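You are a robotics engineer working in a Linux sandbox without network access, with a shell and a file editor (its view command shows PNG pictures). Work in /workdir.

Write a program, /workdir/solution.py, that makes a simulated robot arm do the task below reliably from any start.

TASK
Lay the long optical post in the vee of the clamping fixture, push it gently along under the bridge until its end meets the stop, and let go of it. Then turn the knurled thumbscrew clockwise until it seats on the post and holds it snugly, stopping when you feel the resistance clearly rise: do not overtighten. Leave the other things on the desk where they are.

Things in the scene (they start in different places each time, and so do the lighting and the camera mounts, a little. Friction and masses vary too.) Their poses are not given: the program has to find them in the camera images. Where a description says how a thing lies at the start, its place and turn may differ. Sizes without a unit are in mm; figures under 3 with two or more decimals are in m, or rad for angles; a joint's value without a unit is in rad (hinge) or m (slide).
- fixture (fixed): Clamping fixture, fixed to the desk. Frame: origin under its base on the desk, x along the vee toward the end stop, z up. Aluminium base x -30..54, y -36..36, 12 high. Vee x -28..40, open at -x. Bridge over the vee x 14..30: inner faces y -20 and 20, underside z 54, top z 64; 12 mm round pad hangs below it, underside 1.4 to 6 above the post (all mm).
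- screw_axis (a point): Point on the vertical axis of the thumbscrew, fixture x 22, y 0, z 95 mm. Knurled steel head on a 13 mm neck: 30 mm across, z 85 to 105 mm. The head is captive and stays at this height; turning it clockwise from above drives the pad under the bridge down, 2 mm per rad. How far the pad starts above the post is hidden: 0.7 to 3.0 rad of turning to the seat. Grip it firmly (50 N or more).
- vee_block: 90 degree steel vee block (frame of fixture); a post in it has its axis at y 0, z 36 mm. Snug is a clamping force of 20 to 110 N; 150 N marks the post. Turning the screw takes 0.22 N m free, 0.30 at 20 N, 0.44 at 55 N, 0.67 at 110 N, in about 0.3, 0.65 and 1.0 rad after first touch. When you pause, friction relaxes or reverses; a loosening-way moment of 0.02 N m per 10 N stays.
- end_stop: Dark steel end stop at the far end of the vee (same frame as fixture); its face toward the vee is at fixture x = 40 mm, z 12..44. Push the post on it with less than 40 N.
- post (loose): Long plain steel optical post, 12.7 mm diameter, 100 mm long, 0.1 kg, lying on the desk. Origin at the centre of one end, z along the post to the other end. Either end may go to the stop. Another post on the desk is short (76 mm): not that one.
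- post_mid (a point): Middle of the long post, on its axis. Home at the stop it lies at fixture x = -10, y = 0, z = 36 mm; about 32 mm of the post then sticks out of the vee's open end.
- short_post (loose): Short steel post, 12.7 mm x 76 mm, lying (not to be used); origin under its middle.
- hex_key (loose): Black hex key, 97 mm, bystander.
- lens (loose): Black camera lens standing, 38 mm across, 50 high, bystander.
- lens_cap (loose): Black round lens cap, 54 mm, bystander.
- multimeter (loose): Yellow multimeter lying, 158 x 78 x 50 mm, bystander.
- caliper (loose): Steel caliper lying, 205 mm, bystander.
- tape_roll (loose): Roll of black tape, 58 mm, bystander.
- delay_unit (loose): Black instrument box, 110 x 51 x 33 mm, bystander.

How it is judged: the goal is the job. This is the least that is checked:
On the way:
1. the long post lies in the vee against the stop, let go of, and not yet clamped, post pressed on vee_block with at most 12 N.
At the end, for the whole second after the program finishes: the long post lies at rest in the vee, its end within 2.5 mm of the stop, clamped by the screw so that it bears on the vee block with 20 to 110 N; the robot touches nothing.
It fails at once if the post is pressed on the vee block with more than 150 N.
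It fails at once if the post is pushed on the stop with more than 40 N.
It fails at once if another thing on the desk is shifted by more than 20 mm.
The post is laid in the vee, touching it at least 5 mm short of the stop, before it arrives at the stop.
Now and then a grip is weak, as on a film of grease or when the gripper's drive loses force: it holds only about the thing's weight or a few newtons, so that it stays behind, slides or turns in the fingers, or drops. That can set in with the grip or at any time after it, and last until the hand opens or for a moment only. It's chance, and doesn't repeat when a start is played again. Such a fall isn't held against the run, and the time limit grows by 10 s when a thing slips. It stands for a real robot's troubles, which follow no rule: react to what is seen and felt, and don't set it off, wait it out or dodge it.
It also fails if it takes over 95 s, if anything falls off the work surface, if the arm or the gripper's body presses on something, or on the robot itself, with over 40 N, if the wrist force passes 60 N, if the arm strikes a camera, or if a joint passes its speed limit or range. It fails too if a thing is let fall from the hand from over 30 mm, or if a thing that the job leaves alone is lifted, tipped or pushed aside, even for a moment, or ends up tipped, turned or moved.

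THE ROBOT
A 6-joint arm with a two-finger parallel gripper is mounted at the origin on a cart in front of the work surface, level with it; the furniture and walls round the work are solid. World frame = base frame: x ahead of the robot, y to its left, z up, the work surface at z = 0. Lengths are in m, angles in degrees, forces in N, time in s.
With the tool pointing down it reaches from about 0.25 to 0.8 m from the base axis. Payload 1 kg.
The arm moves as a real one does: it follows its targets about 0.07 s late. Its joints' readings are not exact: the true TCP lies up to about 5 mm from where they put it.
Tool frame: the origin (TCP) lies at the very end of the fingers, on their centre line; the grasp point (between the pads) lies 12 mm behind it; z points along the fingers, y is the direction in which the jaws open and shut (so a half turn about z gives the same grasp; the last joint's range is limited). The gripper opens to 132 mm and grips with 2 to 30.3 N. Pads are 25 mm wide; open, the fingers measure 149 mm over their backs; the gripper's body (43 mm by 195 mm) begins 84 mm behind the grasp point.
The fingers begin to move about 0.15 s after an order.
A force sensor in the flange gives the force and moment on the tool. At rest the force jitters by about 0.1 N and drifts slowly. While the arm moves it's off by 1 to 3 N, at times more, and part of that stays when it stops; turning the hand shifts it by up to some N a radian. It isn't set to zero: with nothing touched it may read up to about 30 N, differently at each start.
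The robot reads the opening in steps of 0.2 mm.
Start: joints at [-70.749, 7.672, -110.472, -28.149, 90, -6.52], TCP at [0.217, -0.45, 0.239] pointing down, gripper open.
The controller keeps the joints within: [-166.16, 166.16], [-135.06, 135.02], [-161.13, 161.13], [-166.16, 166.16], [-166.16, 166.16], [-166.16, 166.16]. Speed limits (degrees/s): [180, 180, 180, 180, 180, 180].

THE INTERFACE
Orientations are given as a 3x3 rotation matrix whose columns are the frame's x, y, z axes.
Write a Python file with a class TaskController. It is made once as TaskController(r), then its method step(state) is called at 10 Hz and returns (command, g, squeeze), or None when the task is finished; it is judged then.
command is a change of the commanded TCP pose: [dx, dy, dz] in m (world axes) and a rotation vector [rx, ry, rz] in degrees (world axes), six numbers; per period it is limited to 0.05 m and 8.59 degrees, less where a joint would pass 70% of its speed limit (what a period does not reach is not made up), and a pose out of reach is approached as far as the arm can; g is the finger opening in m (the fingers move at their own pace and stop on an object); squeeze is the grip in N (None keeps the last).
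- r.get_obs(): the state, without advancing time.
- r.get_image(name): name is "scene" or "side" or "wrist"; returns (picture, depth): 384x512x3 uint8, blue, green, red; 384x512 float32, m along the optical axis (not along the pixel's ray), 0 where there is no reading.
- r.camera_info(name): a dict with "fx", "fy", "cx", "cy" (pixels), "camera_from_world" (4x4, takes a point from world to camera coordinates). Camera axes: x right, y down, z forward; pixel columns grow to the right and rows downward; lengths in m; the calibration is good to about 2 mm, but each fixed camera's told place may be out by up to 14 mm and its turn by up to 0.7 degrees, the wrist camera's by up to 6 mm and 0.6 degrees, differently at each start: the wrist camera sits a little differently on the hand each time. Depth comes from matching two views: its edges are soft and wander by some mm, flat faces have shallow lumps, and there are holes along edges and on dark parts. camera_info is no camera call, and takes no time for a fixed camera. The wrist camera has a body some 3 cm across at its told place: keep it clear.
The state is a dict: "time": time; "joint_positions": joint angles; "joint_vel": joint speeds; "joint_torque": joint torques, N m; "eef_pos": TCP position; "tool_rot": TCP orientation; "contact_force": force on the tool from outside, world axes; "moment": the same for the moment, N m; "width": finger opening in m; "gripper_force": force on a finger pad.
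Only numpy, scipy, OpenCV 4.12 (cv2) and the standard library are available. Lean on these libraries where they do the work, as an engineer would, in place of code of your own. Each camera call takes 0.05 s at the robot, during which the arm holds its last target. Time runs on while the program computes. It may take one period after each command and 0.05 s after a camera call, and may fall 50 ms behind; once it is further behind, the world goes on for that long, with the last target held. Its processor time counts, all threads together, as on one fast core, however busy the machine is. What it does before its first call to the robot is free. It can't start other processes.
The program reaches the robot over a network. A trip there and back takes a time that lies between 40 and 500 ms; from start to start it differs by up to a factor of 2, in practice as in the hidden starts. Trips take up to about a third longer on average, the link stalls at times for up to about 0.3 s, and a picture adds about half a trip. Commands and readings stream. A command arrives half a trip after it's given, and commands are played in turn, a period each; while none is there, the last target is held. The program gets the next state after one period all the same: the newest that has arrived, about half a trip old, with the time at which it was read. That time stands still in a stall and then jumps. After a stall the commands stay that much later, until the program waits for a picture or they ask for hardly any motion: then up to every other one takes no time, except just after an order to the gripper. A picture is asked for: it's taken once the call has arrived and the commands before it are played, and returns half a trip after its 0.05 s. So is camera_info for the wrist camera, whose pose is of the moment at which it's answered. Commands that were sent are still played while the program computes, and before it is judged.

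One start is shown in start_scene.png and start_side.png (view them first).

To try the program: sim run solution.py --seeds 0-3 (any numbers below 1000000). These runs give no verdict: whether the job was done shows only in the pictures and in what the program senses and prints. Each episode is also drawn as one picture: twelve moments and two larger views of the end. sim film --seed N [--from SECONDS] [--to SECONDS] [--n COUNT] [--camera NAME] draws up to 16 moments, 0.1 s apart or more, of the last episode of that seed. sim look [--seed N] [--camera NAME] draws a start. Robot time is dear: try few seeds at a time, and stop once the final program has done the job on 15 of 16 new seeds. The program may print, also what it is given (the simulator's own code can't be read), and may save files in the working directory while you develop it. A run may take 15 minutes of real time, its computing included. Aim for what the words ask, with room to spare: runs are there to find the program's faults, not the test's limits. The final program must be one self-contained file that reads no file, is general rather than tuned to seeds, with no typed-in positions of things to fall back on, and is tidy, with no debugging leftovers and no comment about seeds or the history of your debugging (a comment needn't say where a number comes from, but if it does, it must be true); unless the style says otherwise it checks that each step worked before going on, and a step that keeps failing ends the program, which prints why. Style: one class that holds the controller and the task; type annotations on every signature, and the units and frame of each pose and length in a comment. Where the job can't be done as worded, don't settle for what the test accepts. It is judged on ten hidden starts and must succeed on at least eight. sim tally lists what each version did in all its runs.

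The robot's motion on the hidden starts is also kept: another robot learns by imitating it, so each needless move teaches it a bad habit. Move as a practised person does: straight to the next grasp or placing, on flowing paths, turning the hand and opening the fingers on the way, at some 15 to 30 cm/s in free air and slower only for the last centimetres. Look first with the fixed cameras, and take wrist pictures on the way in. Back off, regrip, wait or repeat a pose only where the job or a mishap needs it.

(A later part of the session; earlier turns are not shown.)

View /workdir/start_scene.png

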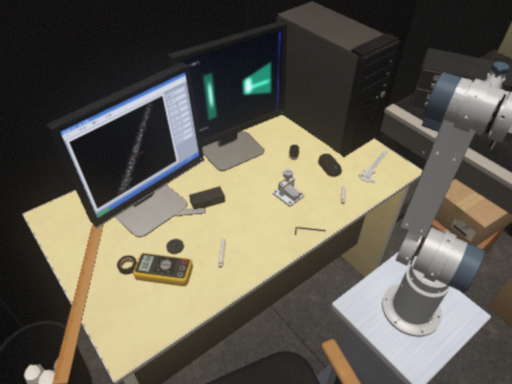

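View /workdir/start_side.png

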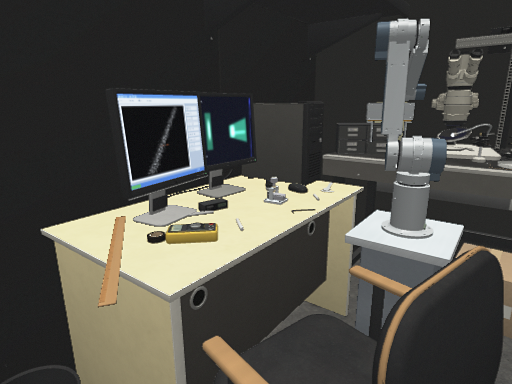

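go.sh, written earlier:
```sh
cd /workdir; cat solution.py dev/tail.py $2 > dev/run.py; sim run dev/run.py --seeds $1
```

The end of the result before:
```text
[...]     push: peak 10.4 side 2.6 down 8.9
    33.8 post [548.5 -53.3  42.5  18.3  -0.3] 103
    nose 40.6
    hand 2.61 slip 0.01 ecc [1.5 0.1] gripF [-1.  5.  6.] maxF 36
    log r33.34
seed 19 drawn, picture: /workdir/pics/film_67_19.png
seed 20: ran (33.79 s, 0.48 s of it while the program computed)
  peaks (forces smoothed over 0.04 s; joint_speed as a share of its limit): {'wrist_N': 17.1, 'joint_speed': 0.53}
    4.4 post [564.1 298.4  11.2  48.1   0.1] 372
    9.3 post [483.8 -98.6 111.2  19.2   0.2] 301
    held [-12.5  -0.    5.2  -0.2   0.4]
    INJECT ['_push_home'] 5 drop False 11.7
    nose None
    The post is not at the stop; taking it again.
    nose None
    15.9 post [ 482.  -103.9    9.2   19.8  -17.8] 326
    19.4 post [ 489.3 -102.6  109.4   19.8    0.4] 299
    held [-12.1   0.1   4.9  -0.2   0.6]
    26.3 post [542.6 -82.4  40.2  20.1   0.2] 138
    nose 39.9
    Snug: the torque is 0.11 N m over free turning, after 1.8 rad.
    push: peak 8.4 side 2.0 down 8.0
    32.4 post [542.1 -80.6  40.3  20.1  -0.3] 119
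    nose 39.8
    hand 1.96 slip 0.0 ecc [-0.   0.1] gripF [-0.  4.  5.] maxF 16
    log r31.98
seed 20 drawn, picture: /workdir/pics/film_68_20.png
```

```bash
cd /workdir && wc solution.py && cat -n solution.py | sed -n 1,420p
```

```bash
cd /workdir && cat -n solution.py | sed -n '421,$p'
```

```bash
cd /workdir && cat dev/w7.py dev/w.py dev/go.sh dev/ed.py; sim tally | tail -30
```

```text
  854  5822 48199 solution.py
     1	"""Lay the long post in the vee, push it to the stop and clamp it with the thumbscrew.
     2	
     3	Units: m, rad, s, N and N m, unless a comment says otherwise.
     4	Frames (x forward, y left, z up in all of them):
     5	  world    the robot's base frame, as the joint readings put it.
     6	  hand     origin at the TCP, x toward the wrist camera's side, z from the fingertips to the flange.
     7	  fixture  origin under its base on the desk, x along the vee toward the stop.
     8	  post     origin at the centre of the end that is gripped (tail), x toward the other end (nose).
     9	A "frame" is a 4x4 matrix that takes points of the named thing to the world, unless said otherwise.
    10	A "pose" is [x, y, z, yaw, pitch] in the world; yaw is not wrapped, and positive pitch is nose down.
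    11	"""
    12	from itertools import product
    13	from typing import Any, Generator, Optional, Sequence
    14	
    15	import cv2
    16	import numpy as np
    17	from scipy import ndimage
    18	from scipy.interpolate import BPoly
    19	from scipy.optimize import least_squares
    20	from scipy.spatial.transform import Rotation
    21	from scipy.stats import theilslopes
    22	
    23	Array = np.ndarray
    24	View = dict[str, Any]
    25	Steps = Generator[Array, None, Any]  # yields one command a period
    26	
    27	PERIOD = 0.1
    28	FLIP = np.diag([1.0, -1.0, -1.0])  # between the hand's axes and the tool's
    29	SQUEEZE = 30.3  # the gripper's firmest grip
    30	WRIST_RANGE = np.radians(158)  # the part of the last joint's range that is used, either way
    31	CRUISE, TURN_RATE = 0.27, 1.25  # top speeds in free air, m/s and rad/s
    32	BUMP = 14.0  # force that stops a move in free air
    33	SENSOR_Z = 0.2  # the force sensor's height, hand frame
    34	
    35	POST_LENGTH, POST_RADIUS = 0.100, 0.00635
    36	NOSE = np.array([POST_LENGTH, 0.0, 0.0])  # post frame
    37	GRIP_X, GRIP_Z = 0.013, -0.0045  # the TCP on the held post, post frame
    38	POST_OPENING, SCREW_OPENING = 0.030, 0.050  # finger openings on the way in
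    39	LOOK_Z = 0.068  # TCP height over the post for its picture
    40	CARRY_Z = 0.150  # height over the desk toward which the TCP's path arches
    41	
    42	VEE_Z, STOP_X = 0.036, 0.040  # fixture frame: axis of a seated post, face of the stop
    43	LAY_X = 0.005  # fixture frame: the nose when it is laid down, short of the bridge
    44	VEE_LOOK = (-0.104, 0.0, 0.100)  # fixture frame: the TCP for the picture of the vee
    45	SCREW_GRIP = (0.022, 0.0, 0.086)  # fixture frame: the TCP on the screw's head
    46	SCREW_LOOK = (-0.015, 0.0, 0.124)  # fixture frame: the TCP for the picture of the screw and the post's tail
    47	
    48	FREE_TORQUE = 0.22  # nominal torque that turns the free screw
    49	# The thread alone raises the torque by 0.02 N m per 10 N on the post; friction may add as much again.
    50	SNUG_RISE = 0.14  # rise over the free torque at which turning stops
    51	SLOW_RISE, SLOW_TURN = 0.10, 0.4  # a lower rise that will do after this much turning under load
    52	LONGEST_TURN = 3.8  # the furthest the screw has to turn to be snug
    53	
    54	DESK_BLUE = 0.73  # blue over green of the desk's top, with that of bare metal taken as 1
    55	
    56	
    57	class TaskController:
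    58	    """Runs the task as a generator that yields one command per period."""
    59	
    60	    def __init__(self, r: Any) -> None:
    61	        self.robot = r
    62	        self.state = r.get_obs()
    63	        self.fresh = True  # whether the state is newer than the last one
    64	        # The commanded pose of the hand; at the start the arm hangs a little below it.
    65	        self.pose = self._raised(self._pose_of(self._hand()), 0.001)
    66	        self.opening, self.squeeze = self.state["width"], SQUEEZE
    67	        self.tare = np.zeros(6)  # force and moment read when nothing is touched, hand axes
    68	        self.wrist_info = r.camera_info("wrist")
    69	        # Hand frame to wrist camera frame: as told, and as corrected from the sight of the fingers.
    70	        self.told_mount = self.wrist_info["camera_from_world"] @ self._hand()
    71	        self.mount = self.told_mount
    72	        self.fixture = np.eye(4)  # frame of the fixture
    73	        self.furniture = np.zeros((0, 3))  # points at the height of the gripper's body, fixture frame
    74	        self.fixture_parts = [  # convex parts, fixture frame: base, vee, stop, bridge, screw head
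    75	            self._box((-0.030, 0.054), (-0.036, 0.036), (0.0, 0.0115)),
    76	            self._box((-0.028, 0.040), (-0.015, 0.015), (0.012, 0.037)),
    77	            self._box((0.040, 0.048), (-0.015, 0.015), (0.012, 0.044)),
    78	            self._box((0.014, 0.030), (-0.028, 0.028), (0.012, 0.064)),
    79	            self._cylinder(0.015, 0.085, 0.105) + (0.022, 0.0, 0.0)]
    80	        self.post_parts = [self._cylinder(POST_RADIUS, 0.0, POST_LENGTH)[:, ::-1]]  # post frame
    81	        self.idle_torques: list[tuple[float, float]] = []  # world yaw and torque read in free air
    82	        self.held = np.eye(4)  # the post's frame in the hand frame, as last seen
    83	        self.grip_width = 0.0  # the finger opening on it then
    84	        self.turned, self.loaded = 0.0, 0.0  # how far the screw has been turned: in all, and under load
    85	        self.free_torques = [FREE_TORQUE]  # felt over the first part of the turn, where the screw is free
    86	        self.steps = self._task()
    87	
    88	    def step(self, state: dict[str, Any]) -> Optional[tuple[Array, float, float]]:
    89	        self.fresh, self.state = state["time"] > self.state["time"], state
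    90	        try:
    91	            return next(self.steps), self.opening, self.squeeze
    92	        except StopIteration:
    93	            return None
    94	        except RuntimeError as reason:
    95	            print(f"Giving up: {reason}")
    96	            return None
    97	
    98	    # ------------------------------------------------------------------ the task
    99	
   100	    def _task(self) -> Steps:
   101	        post = self._survey()
   102	        start = None  # frame of the post where it lay at first: the desk is free there
   103	        for _ in range(6):
   104	            if post is None:
   105	                post = yield from self._find_lost_post()
   106	            post = yield from self._approach_post(post, first=start is None)
   107	            start = post if start is None else start
   108	            yield from self._grip_post(post)
   109	            if self._nose_in_vee(post) is not None:
   110	                yield from self._push_home()
   111	            elif not (yield from self._bring_to_stop()):
   112	                post = yield from self._put_down(start)
   113	                continue
   114	            view = yield from self._let_go_and_look()
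   115	            post = self._post_in_vee(view)
   116	            if post is not None and self._nose_in_vee(post) > STOP_X - 0.002:
   117	                yield from self._tighten()
   118	                return
   119	            print("The post is not at the stop; taking it again.")
   120	        raise RuntimeError("the post would not stay in the vee against the stop")
   121	
   122	    def _survey(self) -> Array:
   123	        """Find the fixture and the long post with the fixed cameras; return the post's frame."""
   124	        for camera in ("scene", "scene", "side"):
   125	            view = self._look(camera)
   126	            fixture, posts = self._spot_fixture(view), self._spot_posts(view)
   127	            if fixture is not None and posts:
   128	                self.fixture = fixture
   129	                points = self._apply(np.linalg.inv(fixture), view["points"][view["valid"]])
   130	                near = np.hypot(*(points - SCREW_GRIP)[:, :2].T) < 0.13
   131	                self.furniture = points[near & (points[:, 2] > 0.175) & (points[:, 2] < 0.30)]
   132	                return self._choose_end(posts[0], view)
   133	        raise RuntimeError("the fixed cameras do not show both the fixture and the long post")
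   134	
   135	    def _approach_post(self, post: Array, first: bool) -> Steps:
   136	        """Go over the post's tail, and return the post's frame as the wrist camera sees it."""
   137	        self.opening = POST_OPENING
   138	        for _ in range(3):
   139	            tail = self._pose_of(post)
   140	            if not (yield from self._travel(np.r_[tail[:2], tail[2] + LOOK_Z, self._wrist_yaw(tail), 0.0])):
   141	                raise RuntimeError("the hand met something on its way to the post")
   142	            if self._nose_in_vee(post) is not None:
   143	                return post
   144	            view = yield from self._look_from_hand(calibrate=first)
   145	            seen = self._nearest_post(view, post)
   146	            if seen is not None:
   147	                if first:  # the fixed camera is out by much the same at the fixture as at the post
   148	                    self.fixture[:3, 3] += self._middle(seen) - self._middle(post)
   149	                return seen
   150	            post = yield from self._find_lost_post()
   151	        raise RuntimeError("the wrist camera does not find the long post")
   152	
   153	    def _grip_post(self, post: Array) -> Steps:
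   154	        """Come down on the post, whose frame is given, and close the fingers on its tail."""
   155	        grasp = self._grasp(post)
   156	        above = np.r_[grasp[:2], self.pose[2], grasp[3:]]
   157	        if not (yield from self._glide([above, above, self._raised(grasp, 0.02), grasp], gentle=True)):
   158	            raise RuntimeError("the fingers met something beside the post")
   159	        yield from self._close_fingers(SQUEEZE)
   160	        self.pose = np.r_[self.state["eef_pos"], self.pose[3:]]  # at rest, the arm is at its target
   161	        self.held, self.grip_width = np.linalg.inv(self._hand()) @ post, self.state["width"]
   162	
   163	    def _bring_to_stop(self) -> Steps:
   164	        """Carry the post to the vee and push it home. False if it has slipped or dropped on the way."""
   165	        for _ in range(4):
   166	            arrived = self._firm() and (yield from self._travel(self._at_fixture(VEE_LOOK), carrying=True))
   167	            if not self._holding():
   168	                return False
   169	            view = yield from self._look_from_hand()
   170	            if arrived and not self._refine_fixture(view):
   171	                raise RuntimeError("the fixture is not where the fixed camera showed it")
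   172	            self.held = self._post_in_hand(view)
   173	            self.grip_width = self.state["width"]
   174	            x, y, z, yaw, pitch = self._pose_of(self.held)
   175	            if not (self._firm() and abs(pitch) < np.radians(4) and -0.004 < x + GRIP_X < 0.008 and z > 0.0015):
   176	                return False
   177	            # The post is truly midway between the pads: what is seen otherwise is the camera's error.
   178	            self.mount = self.mount @ self._frame([0.0, y - x * yaw, 0.0, 0.0, 0.0])
   179	            if not arrived:
   180	                continue
   181	            if (yield from self._lay_in_vee()) and (yield from self._push_home()):
   182	                return True
   183	            if self._holding():
   184	                print("The post does not run as it should; drawing it back.")
   185	                back = max(self._nose_x() - LAY_X + 0.012, 0.0) * self.fixture[:3, 0]
   186	                here = np.r_[self.state["eef_pos"], self.pose[3:]]
   187	                for pose in np.linspace(here, self._raised(here, 0.001) - np.r_[back, 0.0, 0.0], 8):
   188	                    yield self._command(pose)
   189	        raise RuntimeError("the post does not go into the vee")
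   190	
   191	    def _lay_in_vee(self) -> Steps:
   192	        """Lower the held post until it is felt to rest on the vee. False if it is not."""
   193	        dip = 0.012  # nose down, so that the nose is sure to ride in the vee and pass under the pad
   194	        nose = self.fixture @ self._frame([LAY_X, 0.0, VEE_Z + 0.0015, 0.0, dip])
   195	        near = self._pose_of(nose @ self._frame([-POST_LENGTH, 0.0, 0.0, 0.0, 0.0]) @ np.linalg.inv(self.held))
   196	        path = [self._raised(near, 0.035), self._raised(near, 0.02), near]
   197	        if not (yield from self._glide(path, gentle=True, carrying=True)):
   198	            return False
   199	        while self._holding() and self.pose[2] > near[2] - 0.009:
   200	            if self._wrench()[2] > 2.5 or self._wrench()[4] < -0.08:
   201	                return True
   202	            yield self._command(self._raised(self.pose, -0.0005 * self.fresh))
   203	        return False
   204	
   205	    def _push_home(self) -> Steps:
   206	        """Slide the post, lightly pressed in the vee, up to the stop. False if it is held up before."""
   207	        ahead = np.r_[self.fixture[:3, 0], 0.0, 0.0]
   208	        nose_x = aim_x = self._nose_x()  # fixture frame: measured and commanded
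   209	        aim = np.r_[self.pose[:2], self.state["eef_pos"][2] - 0.0002, self.pose[3:]]
   210	        while self._holding() and aim_x < STOP_X + 0.007 and nose_x < STOP_X + 0.004:
   211	            force = self._wrench()
   212	            if force[0] < -3.0 - 0.4 * max(force[2], 0.0):
   213	                yield self._command(aim + (nose_x - aim_x) * ahead)
   214	                return nose_x > STOP_X - 0.005
   215	            stride = np.clip(0.5 * (STOP_X - 0.0005 - aim_x), 0.0004, 0.0017) * self.fresh
   216	            aim_x += stride
   217	            aim = aim + stride * ahead + self._giving_way((0.0, force[3] / SENSOR_Z, force[2] - 1.8), 5e-5)
   218	            yield self._command(aim)
   219	            nose_x = self._nose_x()
   220	        return True
   221	
   222	    def _let_go_and_look(self) -> Steps:
   223	        """Release the post, move toward the screw, and return the wrist camera's view from there."""
   224	        yield from self._open_fingers(SCREW_OPENING, 0.018)
   225	        goal = self._at_fixture(SCREW_LOOK)
   226	        goal[3] = self._screw_stroke()[0]
   227	        up = self._raised(self.pose, goal[2] + 0.015 - self.pose[2])
   228	        if not (yield from self._glide([up, up, self._raised(goal, 0.01), goal])):
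   229	            raise RuntimeError("the hand met something on its way to the screw")
   230	        view = yield from self._look_from_hand()
   231	        self._refine_fixture(view)
   232	        return view
   233	
   234	    def _tighten(self) -> Steps:
   235	        """Turn the screw until it is snug, in as many grips as that takes, and clear it."""
   236	        start_yaw, end_yaw = self._screw_stroke()
   237	        grip = self._at_fixture(SCREW_GRIP)
   238	        for _ in range(6):
   239	            grip[3] = self.pose[3] if self.pose[3] - end_yaw > 1.2 else start_yaw
   240	            above = np.r_[grip[:2], self.pose[2], grip[3:]]
   241	            if not (yield from self._glide([above, above, grip], gentle=True)):
   242	                raise RuntimeError("the fingers met something beside the screw")
   243	            yield from self._close_fingers(0.6 * SQUEEZE)  # a full grip off the axis would wrench the arm
   244	            if not 0.024 < self.state["width"] < 0.034:
   245	                raise RuntimeError("the fingers did not close on the screw's head")
   246	            snug = yield from self._turn_screw(end_yaw)
   247	            yield from self._open_fingers(SCREW_OPENING, 0.036)
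   248	            if snug or self.turned > 2 * LONGEST_TURN:
   249	                yield from self._glide([self._raised(self.pose, 0.05)])
   250	                if not snug:
   251	                    raise RuntimeError("the screw turns on without seating")
   252	                return
   253	        raise RuntimeError("the fingers keep slipping on the screw")
   254	
   255	    def _turn_screw(self, end_yaw: float) -> Steps:
   256	        """One clockwise stroke, to the world yaw `end_yaw` at most. True if the screw is snug."""
   257	        start = yaw = self._hand_yaw()
   258	        # The torque's offset goes with the hand's yaw as a sine wave, known from the moves in free air.
   259	        yaws, offsets = np.array(self.idle_torques).T
   260	        wave = np.linalg.lstsq(np.c_[np.cos(yaws), np.sin(yaws), np.ones(len(yaws))], offsets, rcond=None)[0]
   261	        rate, rise, slack = 0.0, 0.0, 0
   262	        for count in range(200):
   263	            force = self._wrench()
   264	            turn, yaw = yaw - self._hand_yaw(), self._hand_yaw()
   265	            torque = force[5] - wave[:2] @ (np.cos(yaw) - np.cos(start), np.sin(yaw) - np.sin(start))
   266	            if self.fresh and start - yaw > 0.08:
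   267	                rise = 0.4 * rise + 0.6 * (torque - max(np.median(self.free_torques), 0.9 * FREE_TORQUE))
   268	                slack = slack + 1 if torque < 0.75 * FREE_TORQUE else 0
   269	                self.turned += turn * (not slack)
   270	                self.loaded += turn * (rise > 0.035)
   271	                if not slack and self.turned < 0.5:
   272	                    self.free_torques.append(torque)
   273	            if rise > SNUG_RISE or (rise > SLOW_RISE and self.loaded > SLOW_TURN):
   274	                print(f"Snug: the torque is {rise:.2f} N m over free turning, after {self.turned:.1f} rad.")
   275	                return True
   276	            if slack > 1:
   277	                print("The fingers slip on the screw; gripping again.")
   278	                break
   279	            if self.pose[3] < end_yaw:
   280	                break
   281	            # Side forces are taken from the moments, which wander less than the forces.
   282	            push = np.array([-force[4] / SENSOR_Z, force[3] / SENSOR_Z, force[2]])
   283	            if np.linalg.norm(push) > 48.0:
   284	                raise RuntimeError("the hand is obstructed while turning the screw")
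   285	            push *= 1 - 7.0 / max(np.linalg.norm(push), 7.0)  # less than this would not move the arm's joints
   286	            if count == 2:  # by now the hand is giving way toward the screw's axis
   287	                self.squeeze = SQUEEZE
   288	            rate = min(rate + 0.3, np.interp(rise, (0.025, 0.06), (0.85, 0.3)))
   289	            yield self._command(self.pose - (0.0, 0.0, 0.0, rate * PERIOD, 0.0) + self._giving_way(push, 2.5e-5))
   290	        return False
   291	
   292	    def _screw_stroke(self) -> tuple[float, float]:
   293	        """First and last world yaw of the longest stroke that keeps the hand off the furniture."""
   294	        head = self._at_fixture(SCREW_GRIP)
   295	        yaws = self._bearing(head) + np.linspace(LONGEST_TURN + 0.3 - WRIST_RANGE, -WRIST_RANGE, 60)
   296	        points = self._apply(self.fixture, self.furniture)
   297	        clear = []
   298	        for yaw in yaws:
   299	            x, y, z = self._apply(np.linalg.inv(self._frame([*head[:3], yaw, 0.0])), points).T
   300	            body = (abs(x) < 0.026) & (abs(y) < 0.102)
   301	            camera = (np.hypot(x - 0.078, y + 0.024) < 0.024) & (abs(z - 0.156) < 0.03)
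   302	            clear.append(np.count_nonzero(body | camera) < 8)
   303	        runs, count = ndimage.label(clear)
   304	        if not count:
   305	            raise RuntimeError("there is no room to turn the hand over the screw")
   306	        stroke = yaws[runs == np.argmax(np.bincount(runs)[1:]) + 1]
   307	        return stroke[0], stroke[-1]
   308	
   309	    # ------------------------------------------------------------------ mishaps
   310	
   311	    def _put_down(self, place: Array) -> Steps:
   312	        """Lay a post that has slipped at the frame `place`, and open the hand.
   313	
   314	        Returns that frame, or None if the post was no longer in the fingers.
   315	        """
   316	        if self._holding():
   317	            print("The post has slipped in the fingers; putting it down.")
   318	            # Stand the nose on the desk, then loosen the grip and let the post swing flat about it.
   319	            x, _, z = self._apply(self.held, NOSE) + (0.0, 0.0, GRIP_Z)
   320	            length, droop = np.hypot(x, z), max(np.arctan2(-z, x), 0.0)
   321	            arc = [self._grasp(place @ self._frame([POST_LENGTH - GRIP_X - length * np.cos(angle), 0.0,
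   322	                                                    length * np.sin(angle) + 0.001, 0.0, 0.0]))
   323	                   for angle in np.linspace(droop, 0.0, 4)]
   324	            yield from self._travel(self._raised(arc[0], 0.003 + 0.012 * np.sin(droop)))
   325	            self.squeeze = 4.0
   326	            yield from self._glide(arc[1:], speed=0.1)
   327	        laid = self._holding()
   328	        if not laid:
   329	            print("The post has left the fingers; looking for it.")
   330	        yield from self._open_fingers(POST_OPENING, 0.018)
   331	        return place if laid else None
   332	
   333	    def _find_lost_post(self) -> Steps:
   334	        """Look for the post from where the hand is, then over the whole desk; return its frame."""
   335	        for height in (LOOK_Z, 0.22, 0.30):
   336	            rise = max(self.fixture[2, 3] + height - self.pose[2], 0.0)
   337	            yield from self._glide([np.r_[self._raised(self.pose, rise)[:4], 0.0]])
   338	            view = yield from self._look_from_hand()
   339	            post = self._post_in_vee(view)
   340	            if post is not None:
   341	                return post
   342	            for camera in ("wrist", "scene", "side"):
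   343	                view = view if camera == "wrist" else self._look(camera)
   344	                posts = self._spot_posts(view)
   345	                if posts:
   346	                    return self._choose_end(posts[0], view)
   347	        raise RuntimeError("the long post is lost from sight")
   348	
   349	    # ------------------------------------------------------------------ motion
   350	
   351	    def _command(self, pose: Array) -> Array:
   352	        """The command (m and degrees, world axes) that takes the commanded pose to `pose`."""
   353	        old, new = self._frame(self.pose), self._frame(pose)
   354	        self.pose = np.array(pose)
   355	        turn = Rotation.from_matrix(new[:3, :3] @ old[:3, :3].T).as_rotvec(degrees=True)
   356	        return np.r_[new[:3, 3] - old[:3, 3], turn]
   357	
   358	    def _glide(self, controls: Sequence[Array], speed: float = CRUISE, gentle: bool = False,
   359	               carrying: bool = False) -> Steps:
   360	        """Follow the Bezier curve with these control poses. False if a bump or a failing grip ends it.
   361	
   362	        A gentle move slows over its last centimetres.
   363	        """
   364	        curve = BPoly(np.array([self.pose, *controls])[:, None], [0, 1])(np.linspace(0, 1, 200))
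   365	        change = np.diff(curve, axis=0)
   366	        # Turning counts as the length of travel that would take as long.
   367	        lengths = np.maximum(np.linalg.norm(change[:, :3], axis=1),
   368	                             np.linalg.norm(change[:, 3:], axis=1) * speed / TURN_RATE) + 1e-9
   369	        along = np.r_[0.0, np.cumsum(lengths)]
   370	        centres = along[1:] - lengths / 2
   371	        speeds = np.minimum(speed, np.minimum(np.sqrt(2 * 0.6 * centres),
   372	                                              np.sqrt(2 * (0.12 if gentle else 0.4) * (along[-1] - centres))))
   373	        times = np.r_[0.0, np.cumsum(lengths / speeds)]
   374	        self._zero_force()
   375	        for time in np.linspace(0.0, times[-1], int(times[-1] / PERIOD) + 2)[1:]:
   376	            stride = np.array([np.interp(time, times, column) for column in curve.T]) - self.pose
   377	            yield self._command(self.pose + stride)
   378	            if np.linalg.norm(self._wrench()[:3]) > BUMP:
   379	                yield from self._yield_to_contact()
   380	                return False
   381	            if carrying and not self._firm():
   382	                for share in (0.5, 0.2):  # brake
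   383	                    yield self._command(self.pose + share * stride * (not gentle))
   384	                return False
   385	            if not gentle:  # follow and note the sensor's offset, which wanders as the hand turns
   386	                self.idle_torques.append((self._hand_yaw(), self._wrench()[5] + self.tare[5]))
   387	                self.tare = self.tare + 0.2 * self._wrench()
   388	        return True
   389	
   390	    def _yield_to_contact(self) -> Steps:
   391	        """Take the commanded position back to where the hand was held up."""
   392	        held_up = self.state["eef_pos"].copy()
   393	        for _ in range(3):
   394	            back = np.clip(held_up - self.pose[:3], -0.02, 0.02)
   395	            yield self._command(self.pose + np.r_[back, 0.0, 0.0])
   396	
   397	    def _travel(self, goal: Array, carrying: bool = False) -> Steps:
   398	        """Go to the pose `goal` on an arch that clears the things on the desk. False if cut short."""
   399	        distance = np.linalg.norm(goal[:2] - self.pose[:2])
   400	        height = self.fixture[2, 3] + CARRY_Z
   401	        if distance < 0.04:
   402	            height = max(goal[2], self.pose[2])
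   403	        up = self._raised(self.pose, max(height - self.pose[2], 0.0))
   404	        over = self._raised(goal, max(height - goal[2], 0.0))
   405	        controls = [up, up, over, over, goal] if self.pose[2] < height else [over, over, goal]
   406	        return (yield from self._glide(controls, carrying=carrying))
   407	
   408	    def _giving_way(self, force: Sequence[float], give: float) -> Array:
   409	        """One period's change of pose that gives way to a force (hand axes), by `give` m per N."""
   410	        return np.r_[give * self._hand()[:3, :3] @ force, 0.0, 0.0] * self.fresh
   411	
   412	    def _close_fingers(self, squeeze: float) -> Steps:
   413	        """Grip, zeroing the force just before the pads touch, and wait until they stop."""
   414	        self.opening, self.squeeze = 0.0, squeeze
   415	        start = self.state["width"]
   416	        for _ in range(15):
   417	            width = self.state["width"]
   418	            if width > start - 0.001:
   419	                self._zero_force()
   420	            yield np.zeros(6)
```

```text
   421	            if self.fresh and width < start - 0.003 and width - self.state["width"] < 0.0005:
   422	                return
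   423	
   424	    def _open_fingers(self, opening: float, free: float) -> Steps:
   425	        """Open the fingers to `opening`, and wait until they are the width `free` apart."""
   426	        self.opening = opening
   427	        for _ in range(20):
   428	            if self.state["width"] > free:
   429	                return
   430	            yield np.zeros(6)
   431	        raise RuntimeError("the fingers do not open")
   432	
   433	    # ------------------------------------------------------------------ the robot's own senses
   434	
   435	    def _hand(self) -> Array:
   436	        """The measured frame of the hand."""
   437	        frame = np.eye(4)
   438	        frame[:3, :3], frame[:3, 3] = self.state["tool_rot"] @ FLIP, self.state["eef_pos"]
   439	        return frame
   440	
   441	    def _hand_yaw(self) -> float:
   442	        """The hand's measured world yaw, on the same turn as the commanded one."""
   443	        return self.pose[3] + self._wrap(self._pose_of(self._hand())[3] - self.pose[3])
   444	
   445	    def _wrench(self) -> Array:
   446	        """Force and moment from outside, hand axes, in which the sensor's offset stays the same."""
   447	        axes = self._hand()[:3, :3]
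   448	        return np.r_[self.state["contact_force"] @ axes, self.state["moment"] @ axes] - self.tare
   449	
   450	    def _zero_force(self) -> None:
   451	        self.tare = self.tare + self._wrench()
   452	
   453	    def _holding(self) -> bool:
   454	        return 0.007 < self.state["width"] < 0.016
   455	
   456	    def _firm(self) -> bool:
   457	        """Whether the post is held with force, and the opening shows no sign of it shifting."""
   458	        return (self._holding() and self.state["gripper_force"] > SQUEEZE / 2
   459	                and abs(self.state["width"] - self.grip_width) < 0.00035)
   460	
   461	    # ------------------------------------------------------------------ finding things
   462	
   463	    def _look(self, camera: str, calibrate: bool = False) -> View:
   464	        """Take a picture and work out what every finder needs from it."""
   465	        picture, depth = self.robot.get_image(camera)
   466	        self.state = self.robot.get_obs()
   467	        info = self.wrist_info if camera == "wrist" else self.robot.camera_info(camera)
   468	        focal, centre = np.array([info["fx"], info["fy"]]), np.array([info["cx"], info["cy"]])
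   469	        rays = np.ones((*depth.shape, 3), np.float32)  # camera frame, at unit depth
   470	        rays[..., :2] = (np.indices(depth.shape, np.float32)[::-1].transpose(1, 2, 0) - centre) / focal
   471	        view = {"camera": camera, "focal": focal, "centre": centre, "valid": depth > 0, "hand": self._hand()}
   472	
   473	        view["from_world"] = (self.mount @ np.linalg.inv(view["hand"]) if camera == "wrist"
   474	                              else info["camera_from_world"])
   475	        sample = self._apply(np.linalg.inv(view["from_world"]), (rays * depth[..., None])[::4, ::4])
   476	        level = (abs(sample[..., 2]) < 0.025) & (depth[::4, ::4] > 0)
   477	        colour = cv2.GaussianBlur(picture.astype(np.float32), (0, 0), 0.8 if camera == "wrist" else 0.4)
   478	        level &= colour[::4, ::4, 0] < 0.88 * colour[::4, ::4, 1]
   479	        if np.count_nonzero(level) < 100:
   480	            raise RuntimeError(f"the {camera} camera does not see the desk")
   481	        colour /= np.median(colour[::4, ::4][level], axis=0)
   482	        blue, green = colour[..., 0], colour[..., 1]
   483	        view["desk"] = (green - DESK_BLUE * blue) / (1 - DESK_BLUE)  # 1 on the desk, near 0 on grey
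   484	        view["metal"] = np.where(green > 0.45, 1 - view["desk"] / np.maximum(green, 0.45), 0.0)
   485	        view["edges"] = self._edges(view["desk"])
   486	
   487	        if calibrate:
   488	            self._calibrate_mount(view)
   489	            view["from_world"] = self.mount @ np.linalg.inv(view["hand"])
   490	        to_world = np.linalg.inv(view["from_world"]).astype(np.float32)
   491	        view["eye"], view["rays"] = to_world[:3, 3], rays @ to_world[:3, :3].T  # world
   492	        view["points"] = view["eye"] + view["rays"] * depth[..., None]  # world
   493	        top = view["points"][::4, ::4][level & (abs(view["desk"][::4, ::4] - 1) < 0.25)].astype(float)
   494	        view["plane"] = np.linalg.lstsq(np.c_[top[:, :2], np.ones(len(top))], top[:, 2], rcond=None)[0]
   495	        view["height"] = np.where(view["valid"], view["points"][..., 2] - self._desk_z(view, view["points"]), 0.0)
   496	        return view
   497	
   498	    def _look_from_hand(self, calibrate: bool = False) -> Steps:
   499	        """A wrist picture, taken once the arm has caught up with its commands."""
   500	        yield np.zeros(6)
   501	        return self._look("wrist", calibrate)
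   502	
   503	    def _calibrate_mount(self, view: View) -> None:
   504	        """Correct the wrist camera's place on the hand, so that the fingers appear where they are."""
   505	        fingers = self._finger_parts()
   506	        hand = self._match(view, fingers, view["hand"], 18)[1]
   507	        hand, support = self._fit(view, fingers, hand, (0, 1, 2, 3))
   508	        if support < 80:
   509	            raise RuntimeError("the wrist camera does not show the fingers' outline")
   510	        self.mount = view["from_world"] @ hand
   511	
   512	    def _spot_fixture(self, view: View) -> Optional[Array]:
   513	        """The fixture's frame from a fixed camera, taking its open end to face the robot, roughly."""
   514	        reach = np.linalg.norm(view["points"][..., :2], axis=2)
   515	        tall = (view["height"] > 0.028) & (view["height"] < 0.12) & (view["metal"] > 0.4)
   516	        blobs, count = ndimage.label(tall & (reach > 0.3) & (reach < 0.8))
   517	        best_score, best = 0.5, None
   518	        for label in np.flatnonzero(np.bincount(blobs.ravel())[1:] > 40) + 1:
   519	            centre = np.median(view["points"][blobs == label], axis=0)
   520	            for yaw in self._bearing(centre) + np.radians(np.arange(-70, 71, 7)):
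   521	                score, frame = self._match(view, self.fixture_parts, self._standing(view, *centre[:2], yaw), 14)
   522	                if score > best_score:
   523	                    best_score, best = score, frame
   524	        return None if best is None else self._fit(view, self.fixture_parts, best, (0, 1, 3))[0]
   525	
   526	    def _refine_fixture(self, view: View) -> bool:
   527	        """Update the fixture's frame from a wrist picture; False if its outline is not found."""
   528	        x, y, _, yaw, _ = self._pose_of(self.fixture)
   529	        guess = self._standing(view, x, y, yaw)
   530	        guess = self._match(view, self.fixture_parts, guess, 35)[1]
   531	        frame, support = self._fit(view, self.fixture_parts, guess, (0, 1, 3))
   532	        if support > 130:
   533	            self.fixture = frame
   534	        return support > 130
   535	
   536	    def _spot_posts(self, view: View) -> list[Array]:
   537	        """Frames of the free metal rods in view that may be the long post, the likeliest first."""
   538	        wrist = view["camera"] == "wrist"
   539	        mask = view["metal"] > 0.4
   540	        if wrist:  # only its depth is good enough to part the post from what it touches
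   541	            mask &= (view["height"] > 0.003) & (view["height"] < 0.07)
   542	            mask[mask] = self._off_fixture(view["points"][mask])
   543	            mask = cv2.morphologyEx(mask.astype(np.uint8), cv2.MORPH_CLOSE, np.ones((5, 5))) > 0
   544	        blobs = ndimage.label(mask)[0]
   545	        found = []
   546	        for label, box in enumerate(ndimage.find_objects(blobs), 1):
   547	            blob = blobs[box] == label
   548	            if not 40 < np.count_nonzero(blob) < 6000:
   549	                continue
   550	            top = np.percentile(view["height"][box][blob], 90) if wrist else 2 * POST_RADIUS
   551	            leaning = top > 0.018
   552	            points = (view["points"][box][blob & view["valid"][box]] if leaning
   553	                      else self._on_desk(view, view["rays"][box][blob], POST_RADIUS))
   554	            tail, nose, width = self._rod(points)
   555	            length = np.linalg.norm(nose - tail)
   556	            if top < 0.008 or not (0.006 < width < 0.019 and (0.05 if leaning else 0.088) < length < 0.113):
   557	                continue
   558	            if leaning:
   559	                ends = self._rod_axis(view, points)
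   560	                tail, nose = ends[np.argsort(ends[:, 2])]
   561	                hidden = tail[2] - self._desk_z(view, tail) > POST_RADIUS + 0.005  # its lower end is out of sight
   562	                shift = hidden * (np.linalg.norm(nose - tail) - POST_LENGTH)
   563	            else:
   564	                shift = (length - POST_LENGTH) / 2
   565	            post = self._post_frame(tail, nose) @ self._frame([shift, 0.0, 0.0, 0.0, 0.0])
   566	            reachable = 0.25 < np.linalg.norm(post[:2, 3]) < 0.8 and abs(post[2, 0]) < 0.6
   567	            if reachable and (wrist or self._lies_on_desk(view, post)):
   568	                found.append((abs(length - POST_LENGTH), label, post))
   569	        return [post for _, _, post in sorted(found)]
   570	
   571	    def _lies_on_desk(self, view: View, post: Array) -> bool:
   572	        """Whether there is bare desk along most of both sides of the post."""
   573	        for side in (-0.016, 0.016):
   574	            flank = np.linspace((0.0, side, 0.0), (POST_LENGTH, side, 0.0), 12)
   575	            if np.mean(self._sample(view, self._apply(post, flank)) > 0.6) < 0.4:
   576	                return False
   577	        return True
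   578	
   579	    def _nearest_post(self, view: View, guess: Array) -> Optional[Array]:
   580	        """The post nearest to the frame `guess` in a wrist picture, fitted to its outline."""
   581	        posts = self._spot_posts(view)
   582	        if not posts:
   583	            return None
   584	        post = posts[np.argmin([np.linalg.norm(self._middle(p) - self._middle(guess)) for p in posts])]
   585	        if abs(post[2, 0]) < 0.05 and post[:3, 0] @ guess[:3, 0] < 0:
   586	            post = self._reversed(post)
   587	        post, support = self._fit(view, self.post_parts, post, (0, 1, 3))
   588	        return post if support > 80 else None
   589	
   590	    def _choose_end(self, post: Array, view: View) -> Array:
   591	        """The post's frame with its tail at the end that is the easier to grip."""
   592	        if abs(post[2, 0]) > 0.05:
   593	            return post
   594	        beside = np.array(list(product(np.linspace(-0.015, 0.015, 7), (-0.027, -0.021, -0.015, 0.015, 0.021, 0.027),
   595	                                       (0.0,))))  # where the fingers come down, hand frame
   596	        head = self._apply(self.fixture, np.array(SCREW_GRIP))
   597	        ends, costs = (post, self._reversed(post)), []
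   598	        for end in ends:
   599	            hand = end @ self._frame([GRIP_X, 0.0, 0.0, 0.0, 0.0])
   600	            grasp = self._pose_of(hand)
   601	            yaw = self._wrist_yaw(grasp)
   602	            turning = abs(yaw - self.pose[3]) + abs(yaw - self._at_fixture(VEE_LOOK)[3])
   603	            taken = self._sample(view, self._apply(hand, beside)) < 0.4
   604	            if view["camera"] == "wrist":
   605	                pixels = self._project(view, self._apply(hand, beside))
   606	                taken &= self._outside(view, self._finger_parts(), view["hand"], pixels) > 3
   607	            x, y, _ = abs(self._apply(np.linalg.inv(hand), head))
   608	            head_gap = max(x - 0.022, y - 0.098) - 0.015  # between the gripper's body and the screw
   609	            beyond_range = abs(yaw - self._bearing(grasp)) > WRIST_RANGE - 0.2
   610	            costs.append(turning + 80 * np.mean(taken) + 1000 * max(0.015 - head_gap, 0.0) + 100 * beyond_range)
   611	        return ends[np.argmin(costs)]
   612	
   613	    def _post_in_hand(self, view: View) -> Array:
   614	        """The held post's frame in the hand frame."""
   615	        to_hand = np.linalg.inv(view["hand"])
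   616	        points = view["points"][(view["metal"] > 0.3) & (view["height"] > 0.006)]
   617	        x, y, z = self._apply(to_hand, points).T
   618	        clear_of_fingers = (x > 0.016) | (z < -0.006)
   619	        points = points[(abs(y) < 0.007) & (np.hypot(x, z) < 0.11) & (z < 0.03) & clear_of_fingers]
   620	        points = points[self._off_fixture(points)]
   621	        if len(points) < 100:  # the fingers hide it only when it hangs down from them
   622	            return self._frame([0.0, 0.0, GRIP_X - GRIP_Z, 0.0, np.pi / 2])
   623	        near, nose = sorted(self._apply(to_hand, self._rod_axis(view, points)), key=np.linalg.norm)
   624	        post = view["hand"] @ self._post_frame(nose - POST_LENGTH * (nose - near) / np.linalg.norm(nose - near), nose)
   625	        return to_hand @ self._fit(view, self.post_parts, post, (1, 3))[0]
   626	
   627	    def _post_in_vee(self, view: View) -> Optional[Array]:
   628	        """The post's frame if a wrist picture shows it seated in the vee, else None."""
   629	        points = view["points"][(view["metal"] > 0.3) & (view["height"] > 0.025)]
   630	        x, y, z = self._apply(np.linalg.inv(self.fixture), points).T
   631	        crest = x[(abs(y) < 0.003) & (abs(z - VEE_Z - POST_RADIUS) < 0.0025) & (x > -0.09) & (x < -0.005)]
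   632	        # Seated, its crest is level from the overhang to well inside the vee.
   633	        if np.mean(np.histogram(crest, 10, (-0.056, -0.006))[0] > 5) < 0.8:
   634	            return None
   635	        guess = self.fixture @ self._frame([np.percentile(crest, 1), 0.0, VEE_Z, 0.0, 0.0])
   636	        post, support = self._fit(view, self.post_parts, guess, (0, 1))
   637	        nose_x = self._nose_in_vee(post)
   638	        return post if support > 30 and nose_x is not None and nose_x < STOP_X + 0.003 else None
   639	
   640	    def _nose_in_vee(self, post: Array) -> Optional[float]:
   641	        """The fixture x of the post's nose if the post lies along the vee, else None."""
   642	        ends = self._apply(np.linalg.inv(self.fixture) @ post, np.array([0 * NOSE, NOSE]))
   643	        return ends[1, 0] if np.all(abs(ends[:, 1:] - (0.0, VEE_Z)) < 0.003) else None
   644	
   645	    def _off_fixture(self, points: Array) -> Array:
   646	        """Which of the world points are not part of the fixture."""
   647	        local = self._apply(np.linalg.inv(self.fixture), points)
   648	        off = np.ones(len(points), bool)
   649	        for part in self.fixture_parts:
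   650	            off &= np.any((local < part.min(axis=0) - 0.004) | (local > part.max(axis=0) + (0.004, 0.004, 0.003)), axis=1)
   651	        return off
   652	
   653	    # ------------------------------------------------------------------ fitting outlines
   654	
   655	    @staticmethod
   656	    def _edges(desk: Array) -> Array:
   657	        """Sub-pixel points (column, row) at which the colour leaves that of the bare desk most steeply."""
   658	        found = []
   659	        for bare, order in ((desk, 1), (desk.T, -1)):
   660	            left, right = bare[:, :-5], bare[:, 5:]
   661	            rows, columns = np.nonzero((np.maximum(left, right) > 0.8) & (abs(left - right) > 0.3))
   662	            strip = bare[rows[:, None], columns[:, None] + np.arange(1, 5)]
   663	            before, peak, after = np.diff(strip).T * np.sign(right - left)[rows, columns]
   664	            top = (peak > before) & (peak >= after) & (peak > 0.1) & (strip.max(axis=1) > 0.75)
   665	            offset = 0.5 * (before - after)[top] / (before - 2 * peak + after)[top]
   666	            found.append(np.c_[columns[top] + 2.5 + offset, rows[top]][:, ::order])
   667	        return np.vstack(found)
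   668	
   669	    def _project(self, view: View, points: Array) -> Array:
   670	        """Pixels (column, row) of world points."""
   671	        local = self._apply(view["from_world"], points)
   672	        return local[..., :2] / local[..., 2:] * view["focal"] + view["centre"]
   673	
   674	    def _sample(self, view: View, points: Array) -> Array:
   675	        """How much the picture looks like bare desk at these world points."""
   676	        return ndimage.map_coordinates(view["desk"], self._project(view, points).T[::-1], order=1, cval=1.0)
   677	
   678	    def _outlines(self, view: View, parts: list[Array], frame: Array) -> list[Array]:
   679	        """The convex parts of a thing as polygons in the picture (pixels)."""
   680	        corners = [self._project(view, self._apply(frame, part)) for part in parts]
   681	        return [c[cv2.convexHull(c.astype(np.float32), returnPoints=False)[:, 0]] for c in corners]
   682	
   683	    def _outside(self, view: View, parts: list[Array], frame: Array, pixels: Array) -> Array:
   684	        """How far (pixels) each of `pixels` lies outside the outline of the thing."""
   685	        distances = []
   686	        for polygon in self._outlines(view, parts, frame):
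   687	            sides = np.roll(polygon, -1, axis=0) - polygon
   688	            normals = sides[:, ::-1] * (1, -1) / np.linalg.norm(sides, axis=1, keepdims=True)
   689	            distances.append(np.max(pixels @ normals.T - np.sum(polygon * normals, axis=1), axis=1))
   690	        return np.min(distances, axis=0)
   691	
   692	    def _match(self, view: View, parts: list[Array], frame: Array, reach: int) -> tuple[float, Array]:
   693	        """Shift a frame in its xy plane, by up to `reach` pixels, to where its outline fits best.
   694	
   695	        Returns the contrast across the outline there (1 at best) and the shifted frame.
   696	        """
   697	        polygons = self._outlines(view, parts, frame)
   698	        corners = np.vstack(polygons)
   699	        low = np.maximum(corners.min(axis=0) - 5, -reach).astype(int)
   700	        size = np.minimum(corners.max(axis=0) + 6, np.add(view["desk"].shape[::-1], reach)).astype(int) - low
   701	        if size.min() < 10:
   702	            return 0.0, frame
   703	        mask = np.zeros(size[::-1], np.float32)
   704	        for polygon in polygons:
   705	            cv2.fillConvexPoly(mask, np.round(polygon - low).astype(np.int32), 1.0)
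   706	        kernel = cv2.dilate(mask, np.ones((7, 7))) + cv2.erode(mask, np.ones((7, 7))) - 2 * mask
   707	        shift = np.float32([[1, 0, reach - low[0]], [0, 1, reach - low[1]]])
   708	        window = cv2.warpAffine(view["desk"], shift, tuple(size + 2 * reach), borderValue=0.5)
   709	        scores = cv2.matchTemplate(np.clip(2 * window - 1, -1, 1), kernel, cv2.TM_CCORR)
   710	        _, score, _, best = cv2.minMaxLoc(scores)
   711	        probe = self._project(view, self._apply(frame, parts[0].mean(axis=0) + np.eye(3, k=-1) * 0.001))
   712	        x, y = np.linalg.solve((probe[1:] - probe[0]).T, np.subtract(best, reach)) * 0.001
   713	        return score / abs(kernel).sum(), frame @ self._frame([x, y, 0.0, 0.0, 0.0])
   714	
   715	    def _fit(self, view: View, parts: list[Array], frame: Array, free: tuple[int, ...]) -> tuple[Array, int]:
   716	        """Fit a frame to the edges in the picture, moving only the pose entries `free`.
   717	
   718	        Returns the frame and the number of edge points that lie on its outline.
   719	        """
   720	        def moved(values: Array) -> Array:
   721	            change = np.zeros(5)
   722	            change[list(free)] = values[:-1]
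   723	            return frame @ self._frame(change * (0.001, 0.001, 0.001, 0.01, 0.01))
   724	
   725	        def misfit(values: Array, pixels: Array) -> Array:
   726	            return self._outside(view, parts, moved(values), pixels) - values[-1]
   727	
   728	        def residuals(values: Array, pixels: Array) -> Array:
   729	            return np.r_[misfit(values, pixels), 0.05 * values[:-1], values[-1]]
   730	
   731	        values = np.zeros(len(free) + 1)  # the last is how far the edges lie outside the outline, pixels
   732	        edges = view["edges"][abs(misfit(values, view["edges"])) < 12]
   733	        for gate in (6.0, 3.0, 1.5):  # pixels
   734	            near = edges[abs(misfit(values, edges)) < gate]
   735	            values = least_squares(residuals, values, args=(near,), loss="soft_l1", f_scale=gate / 3, max_nfev=5).x
   736	        return moved(values), np.count_nonzero(abs(misfit(values, edges)) < 1.0)
   737	
   738	    # ------------------------------------------------------------------ geometry
   739	
   740	    @staticmethod
   741	    def _frame(pose: Sequence[float]) -> Array:
   742	        frame = np.eye(4)
   743	        frame[:3, :3], frame[:3, 3] = Rotation.from_euler("ZY", pose[3:]).as_matrix(), pose[:3]
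   744	        return frame
   745	
   746	    @staticmethod
   747	    def _pose_of(frame: Array) -> Array:
   748	        x, y, z = frame[:3, 0]
   749	        return np.r_[frame[:3, 3], np.arctan2(y, x), np.arctan2(-z, np.hypot(x, y))]
   750	
   751	    @staticmethod
   752	    def _apply(frame: Array, points: Array) -> Array:
   753	        return points @ frame[:3, :3].T + frame[:3, 3]
   754	
   755	    @staticmethod
   756	    def _raised(pose: Array, rise: float) -> Array:
   757	        return pose + (0.0, 0.0, rise, 0.0, 0.0)
   758	
   759	    @staticmethod
   760	    def _wrap(angle: float) -> float:
   761	        return (angle + np.pi) % (2 * np.pi) - np.pi
   762	
   763	    @staticmethod
   764	    def _bearing(place: Array) -> float:
   765	        """World yaw from the robot's base to a place; the last joint is centred at this hand yaw."""
   766	        return np.arctan2(place[1], place[0])
   767	
   768	    def _wrist_yaw(self, pose: Array) -> float:
   769	        """The pose's yaw on the turn that the last joint can reach."""
   770	        return self._bearing(pose) + self._wrap(pose[3] - self._bearing(pose))
   771	
   772	    def _grasp(self, post: Array) -> Array:
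   773	        """The hand's pose for gripping the post with this frame."""
   774	        pose = self._pose_of(post @ self._frame([GRIP_X, 0.0, GRIP_Z, 0.0, 0.0]))
   775	        return np.r_[pose[:3], self._wrist_yaw(pose), pose[4]]
   776	
   777	    def _at_fixture(self, point: Sequence[float]) -> Array:
   778	        """The upright hand pose, along the vee, at a point of the fixture frame."""
   779	        return np.r_[self._apply(self.fixture, np.array(point)), self._pose_of(self.fixture)[3], 0.0]
   780	
   781	    def _nose_x(self) -> float:
   782	        """The fixture x of the held post's nose."""
   783	        return self._apply(np.linalg.inv(self.fixture) @ self._hand() @ self.held, NOSE)[0]
   784	
   785	    def _middle(self, post: Array) -> Array:
   786	        return self._apply(post, NOSE / 2)
   787	
   788	    def _reversed(self, post: Array) -> Array:
   789	        return post @ self._frame([POST_LENGTH, 0.0, 0.0, np.pi, 0.0])
   790	
   791	    def _post_frame(self, tail: Array, nose: Array) -> Array:
   792	        """The post's frame from its tail and a point on its axis toward the nose."""
   793	        x, y, z = nose - tail
   794	        return self._frame([*tail, np.arctan2(y, x), np.arctan2(-z, np.hypot(x, y))])
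   795	
   796	    @staticmethod
   797	    def _rod(points: Array) -> tuple[Array, Array, float]:
   798	        """The two ends and the width of a rod-shaped cloud of points."""
   799	        centre = points.mean(axis=0, dtype=float)
   800	        spread, axes = np.linalg.eigh(np.cov(points.T))
   801	        low, high = np.percentile((points - centre) @ axes[:, 2], (0.3, 99.7))
   802	        return centre + low * axes[:, 2], centre + high * axes[:, 2], np.sqrt(12 * abs(spread[1]))
   803	
   804	    def _rod_axis(self, view: View, points: Array) -> Array:
   805	        """The two ends of a post's axis (world) from depth points on it, of which only the crest is true."""
   806	        start, end, _ = self._rod(points)
   807	        for _ in range(3):
   808	            along = (end - start) / np.linalg.norm(end - start)
   809	            side = np.cross(view["eye"] - start, along)
   810	            side /= np.linalg.norm(side)
   811	            up = np.cross(along, side)  # toward the camera
   812	            x, y, z = ((points - start) @ np.c_[along, side, up]).T
   813	            low, high = np.percentile(x, (10, 90))
   814	            crest = (abs(y) < 0.003) & (x > low) & (x < high)
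   815	            if np.count_nonzero(crest) < 10:
   816	                break
   817	            slope, level = theilslopes(z[crest][::4], x[crest][::4], method="joint")[:2]
   818	            on_crest = (abs(y) < 0.003) & (abs(z - level - slope * x) < 0.0025)
   819	            start, end = [start + s * along + (level + slope * s) * up for s in (x[on_crest].min(), x[on_crest].max())]
   820	        return np.array([start, end]) - 0.93 * POST_RADIUS * up
   821	
   822	    @staticmethod
   823	    def _desk_z(view: View, points: Array) -> Array:
   824	        """World z of the desk's top under world points."""
   825	        return points[..., 0] * view["plane"][0] + points[..., 1] * view["plane"][1] + view["plane"][2]
   826	
   827	    def _standing(self, view: View, x: float, y: float, yaw: float) -> Array:
   828	        """A frame on the desk's top at this world place and yaw, tilted as the picture shows the desk."""
   829	        frame = self._frame([x, y, self._desk_z(view, np.array([x, y])), yaw, 0.0])
   830	        frame[:3, :3] = Rotation.from_rotvec([view["plane"][1], -view["plane"][0], 0.0]).as_matrix() @ frame[:3, :3]
   831	        return frame
   832	
   833	    def _on_desk(self, view: View, rays: Array, height: float) -> Array:
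   834	        """World points at which the camera's rays pass `height` above the desk."""
   835	        drop = self._desk_z(view, view["eye"]) + height - view["eye"][2]
   836	        return view["eye"] + rays * (drop / (rays @ np.r_[-view["plane"][:2], 1.0]))[:, None]
   837	
   838	    @staticmethod
   839	    def _box(x: Sequence[float], y: Sequence[float], z: Sequence[float]) -> Array:
   840	        return np.array(list(product(x, y, z)))
   841	
   842	    @staticmethod
   843	    def _cylinder(radius: float, low: float, high: float) -> Array:
   844	        """Points on both rims of a cylinder about the z axis."""
   845	        angles = np.linspace(0, 2 * np.pi, 20, endpoint=False)
   846	        return np.array([(radius * np.cos(a), radius * np.sin(a), z) for a in angles for z in (low, high)])
   847	
   848	    def _finger_parts(self) -> list[Array]:
   849	        """Pads and blades as the wrist camera sees them, at the present opening, hand frame."""
   850	        pad = self._box((-0.0110, 0.0110), (0.0002, 0.0042), (0.0031, 0.0535))
   851	        blade = np.vstack([self._box((-0.0111, 0.0111), (0.0027, 0.0084), (0.0,)),
   852	                           self._box((-0.0114, 0.0114), (0.0027, 0.0103), (0.08,))])
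   853	        aside = (0.0, self.state["width"] / 2, 0.0)
   854	        return [(part + aside) * (1, side, 1) for part in (pad, blade) for side in (1, -1)]
```

```text
from w import *
import os
for f in sorted(glob.glob('data/r*'),key=os.path.getmtime)[14:]:
    log,Vs=pickle.load(open(f,'rb'));o=[]
    for V in Vs[:-1]:
        if V['cam']=='wrist' and V['st']['width']>.045:
            c,v=load(V);c._refine_fixture(v);p=c._post_in_vee(v);o.append(None if p is None else round(float(c._nose_in_vee(p))*1000,1))
    print(f[5:11],o,end='; ')
from off import *
def load(V):
    r=R();c=TaskController(r);c.mount=V['mount'];r.st=V['st'];r.im['wrist']=V['img'];c.fixture=V['fix'].copy()
    return c,c._look('wrist')
if __name__=='__main__':
  o=[]
  for f,i in(('r43.45',2),('r55.12',2),('r54.73',2),('r6.89',1)):
    V=pickle.load(open(glob.glob(f'data/{f}*')[0],'rb'))[1][i];c,v=load(V)
    a=draw(c,v,V['img'][0],[(c.post_parts if k=='post' else c.fixture_parts,F) for k,F,n in V['fits']])
    for u,w in ((v['edges']+.5)*2-.5).round().astype(int): a[w,u]=(255,0,0)
    g=lambda x:cv2.resize(cv2.cvtColor(np.clip(x,0,255).astype('u1'),cv2.COLOR_GRAY2BGR),None,fx=2,fy=2)
    o.append(np.hstack([x[:560,200:700] for x in(a,g(v['desk']*150+50),g(v['metal']*150+50),g(v['height']*(1e4 if i==1 else 2e3)+20))]))
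  cv2.imwrite('pics/o1.png',np.vstack(o))
cd /workdir; cat solution.py dev/tail.py $2 > dev/run.py; sim run dev/run.py --seeds $1
import re
class Ed:
    def __init__(s): s.t=open('/workdir/solution.py').read()
    def r(s,a,b): assert s.t.count(a)==1,(s.t.count(a),a); s.t=s.t.replace(a,b)
    def f(s,name,b):
        m=re.search(r'(    @staticmethod\n)?    def '+name+r'\(.*?\n(?=\n    (def |@|# ---)|\Z)',s.t,re.S); s.t=s.t[:m.start()]+b.lstrip('\n')+s.t[m.end():]
    def w(s): open('/workdir/solution.py','w').write(s.t)
versions 1-13: 56 runs
version 14, dev/run_10.py: 1 runs, on seeds 10; peak wrist force 13 N, highest fall 60 mm, largest shift of a thing to be left alone 0 mm
version 15, dev/run_14.py: 1 runs, on seeds 14; peak wrist force 25 N, highest fall 0 mm, largest shift of a thing to be left alone 0 mm
version 16, dev/run_15.py: 1 runs, on seeds 15; peak wrist force 10 N, highest fall 0 mm, largest shift of a thing to be left alone 0 mm
version 17, dev/run_16.py: 1 runs, on seeds 16; peak wrist force 30 N, highest fall 0 mm, largest shift of a thing to be left alone 0 mm
version 18, dev/run_17.py: 1 runs, on seeds 17; peak wrist force 23 N, highest fall 0 mm, largest shift of a thing to be left alone 0 mm
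version 19, dev/run_18.py: 1 runs, on seeds 18; peak wrist force 18 N, highest fall 1 mm, largest shift of a thing to be left alone 0 mm
version 20, dev/run_19.py: 1 runs, on seeds 19; peak wrist force 29 N, highest fall 11 mm, largest shift of a thing to be left alone 0 mm
version 21, dev/run_20.py: 1 runs, on seeds 20; peak wrist force 19 N, highest fall 11 mm, largest shift of a thing to be left alone 0 mm
version 22, dev/run_16.py: 1 runs, on seeds 16; peak wrist force 17 N, highest fall 0 mm, largest shift of a thing to be left alone 0 mm
version 23, dev/run_21.py: 1 runs, on seeds 21; peak wrist force 30 N, highest fall 0 mm, largest shift of a thing to be left alone 0 mm
version 24, dev/run_19.py: 1 runs, on seeds 19; peak wrist force 30 N, highest fall 8 mm, largest shift of a thing to be left alone 0 mm
version 25, dev/run_20.py: 1 runs, on seeds 20; peak wrist force 17 N, highest fall 11 mm, largest shift of a thing to be left alone 0 mm
The program as it stands hasn't run.
```

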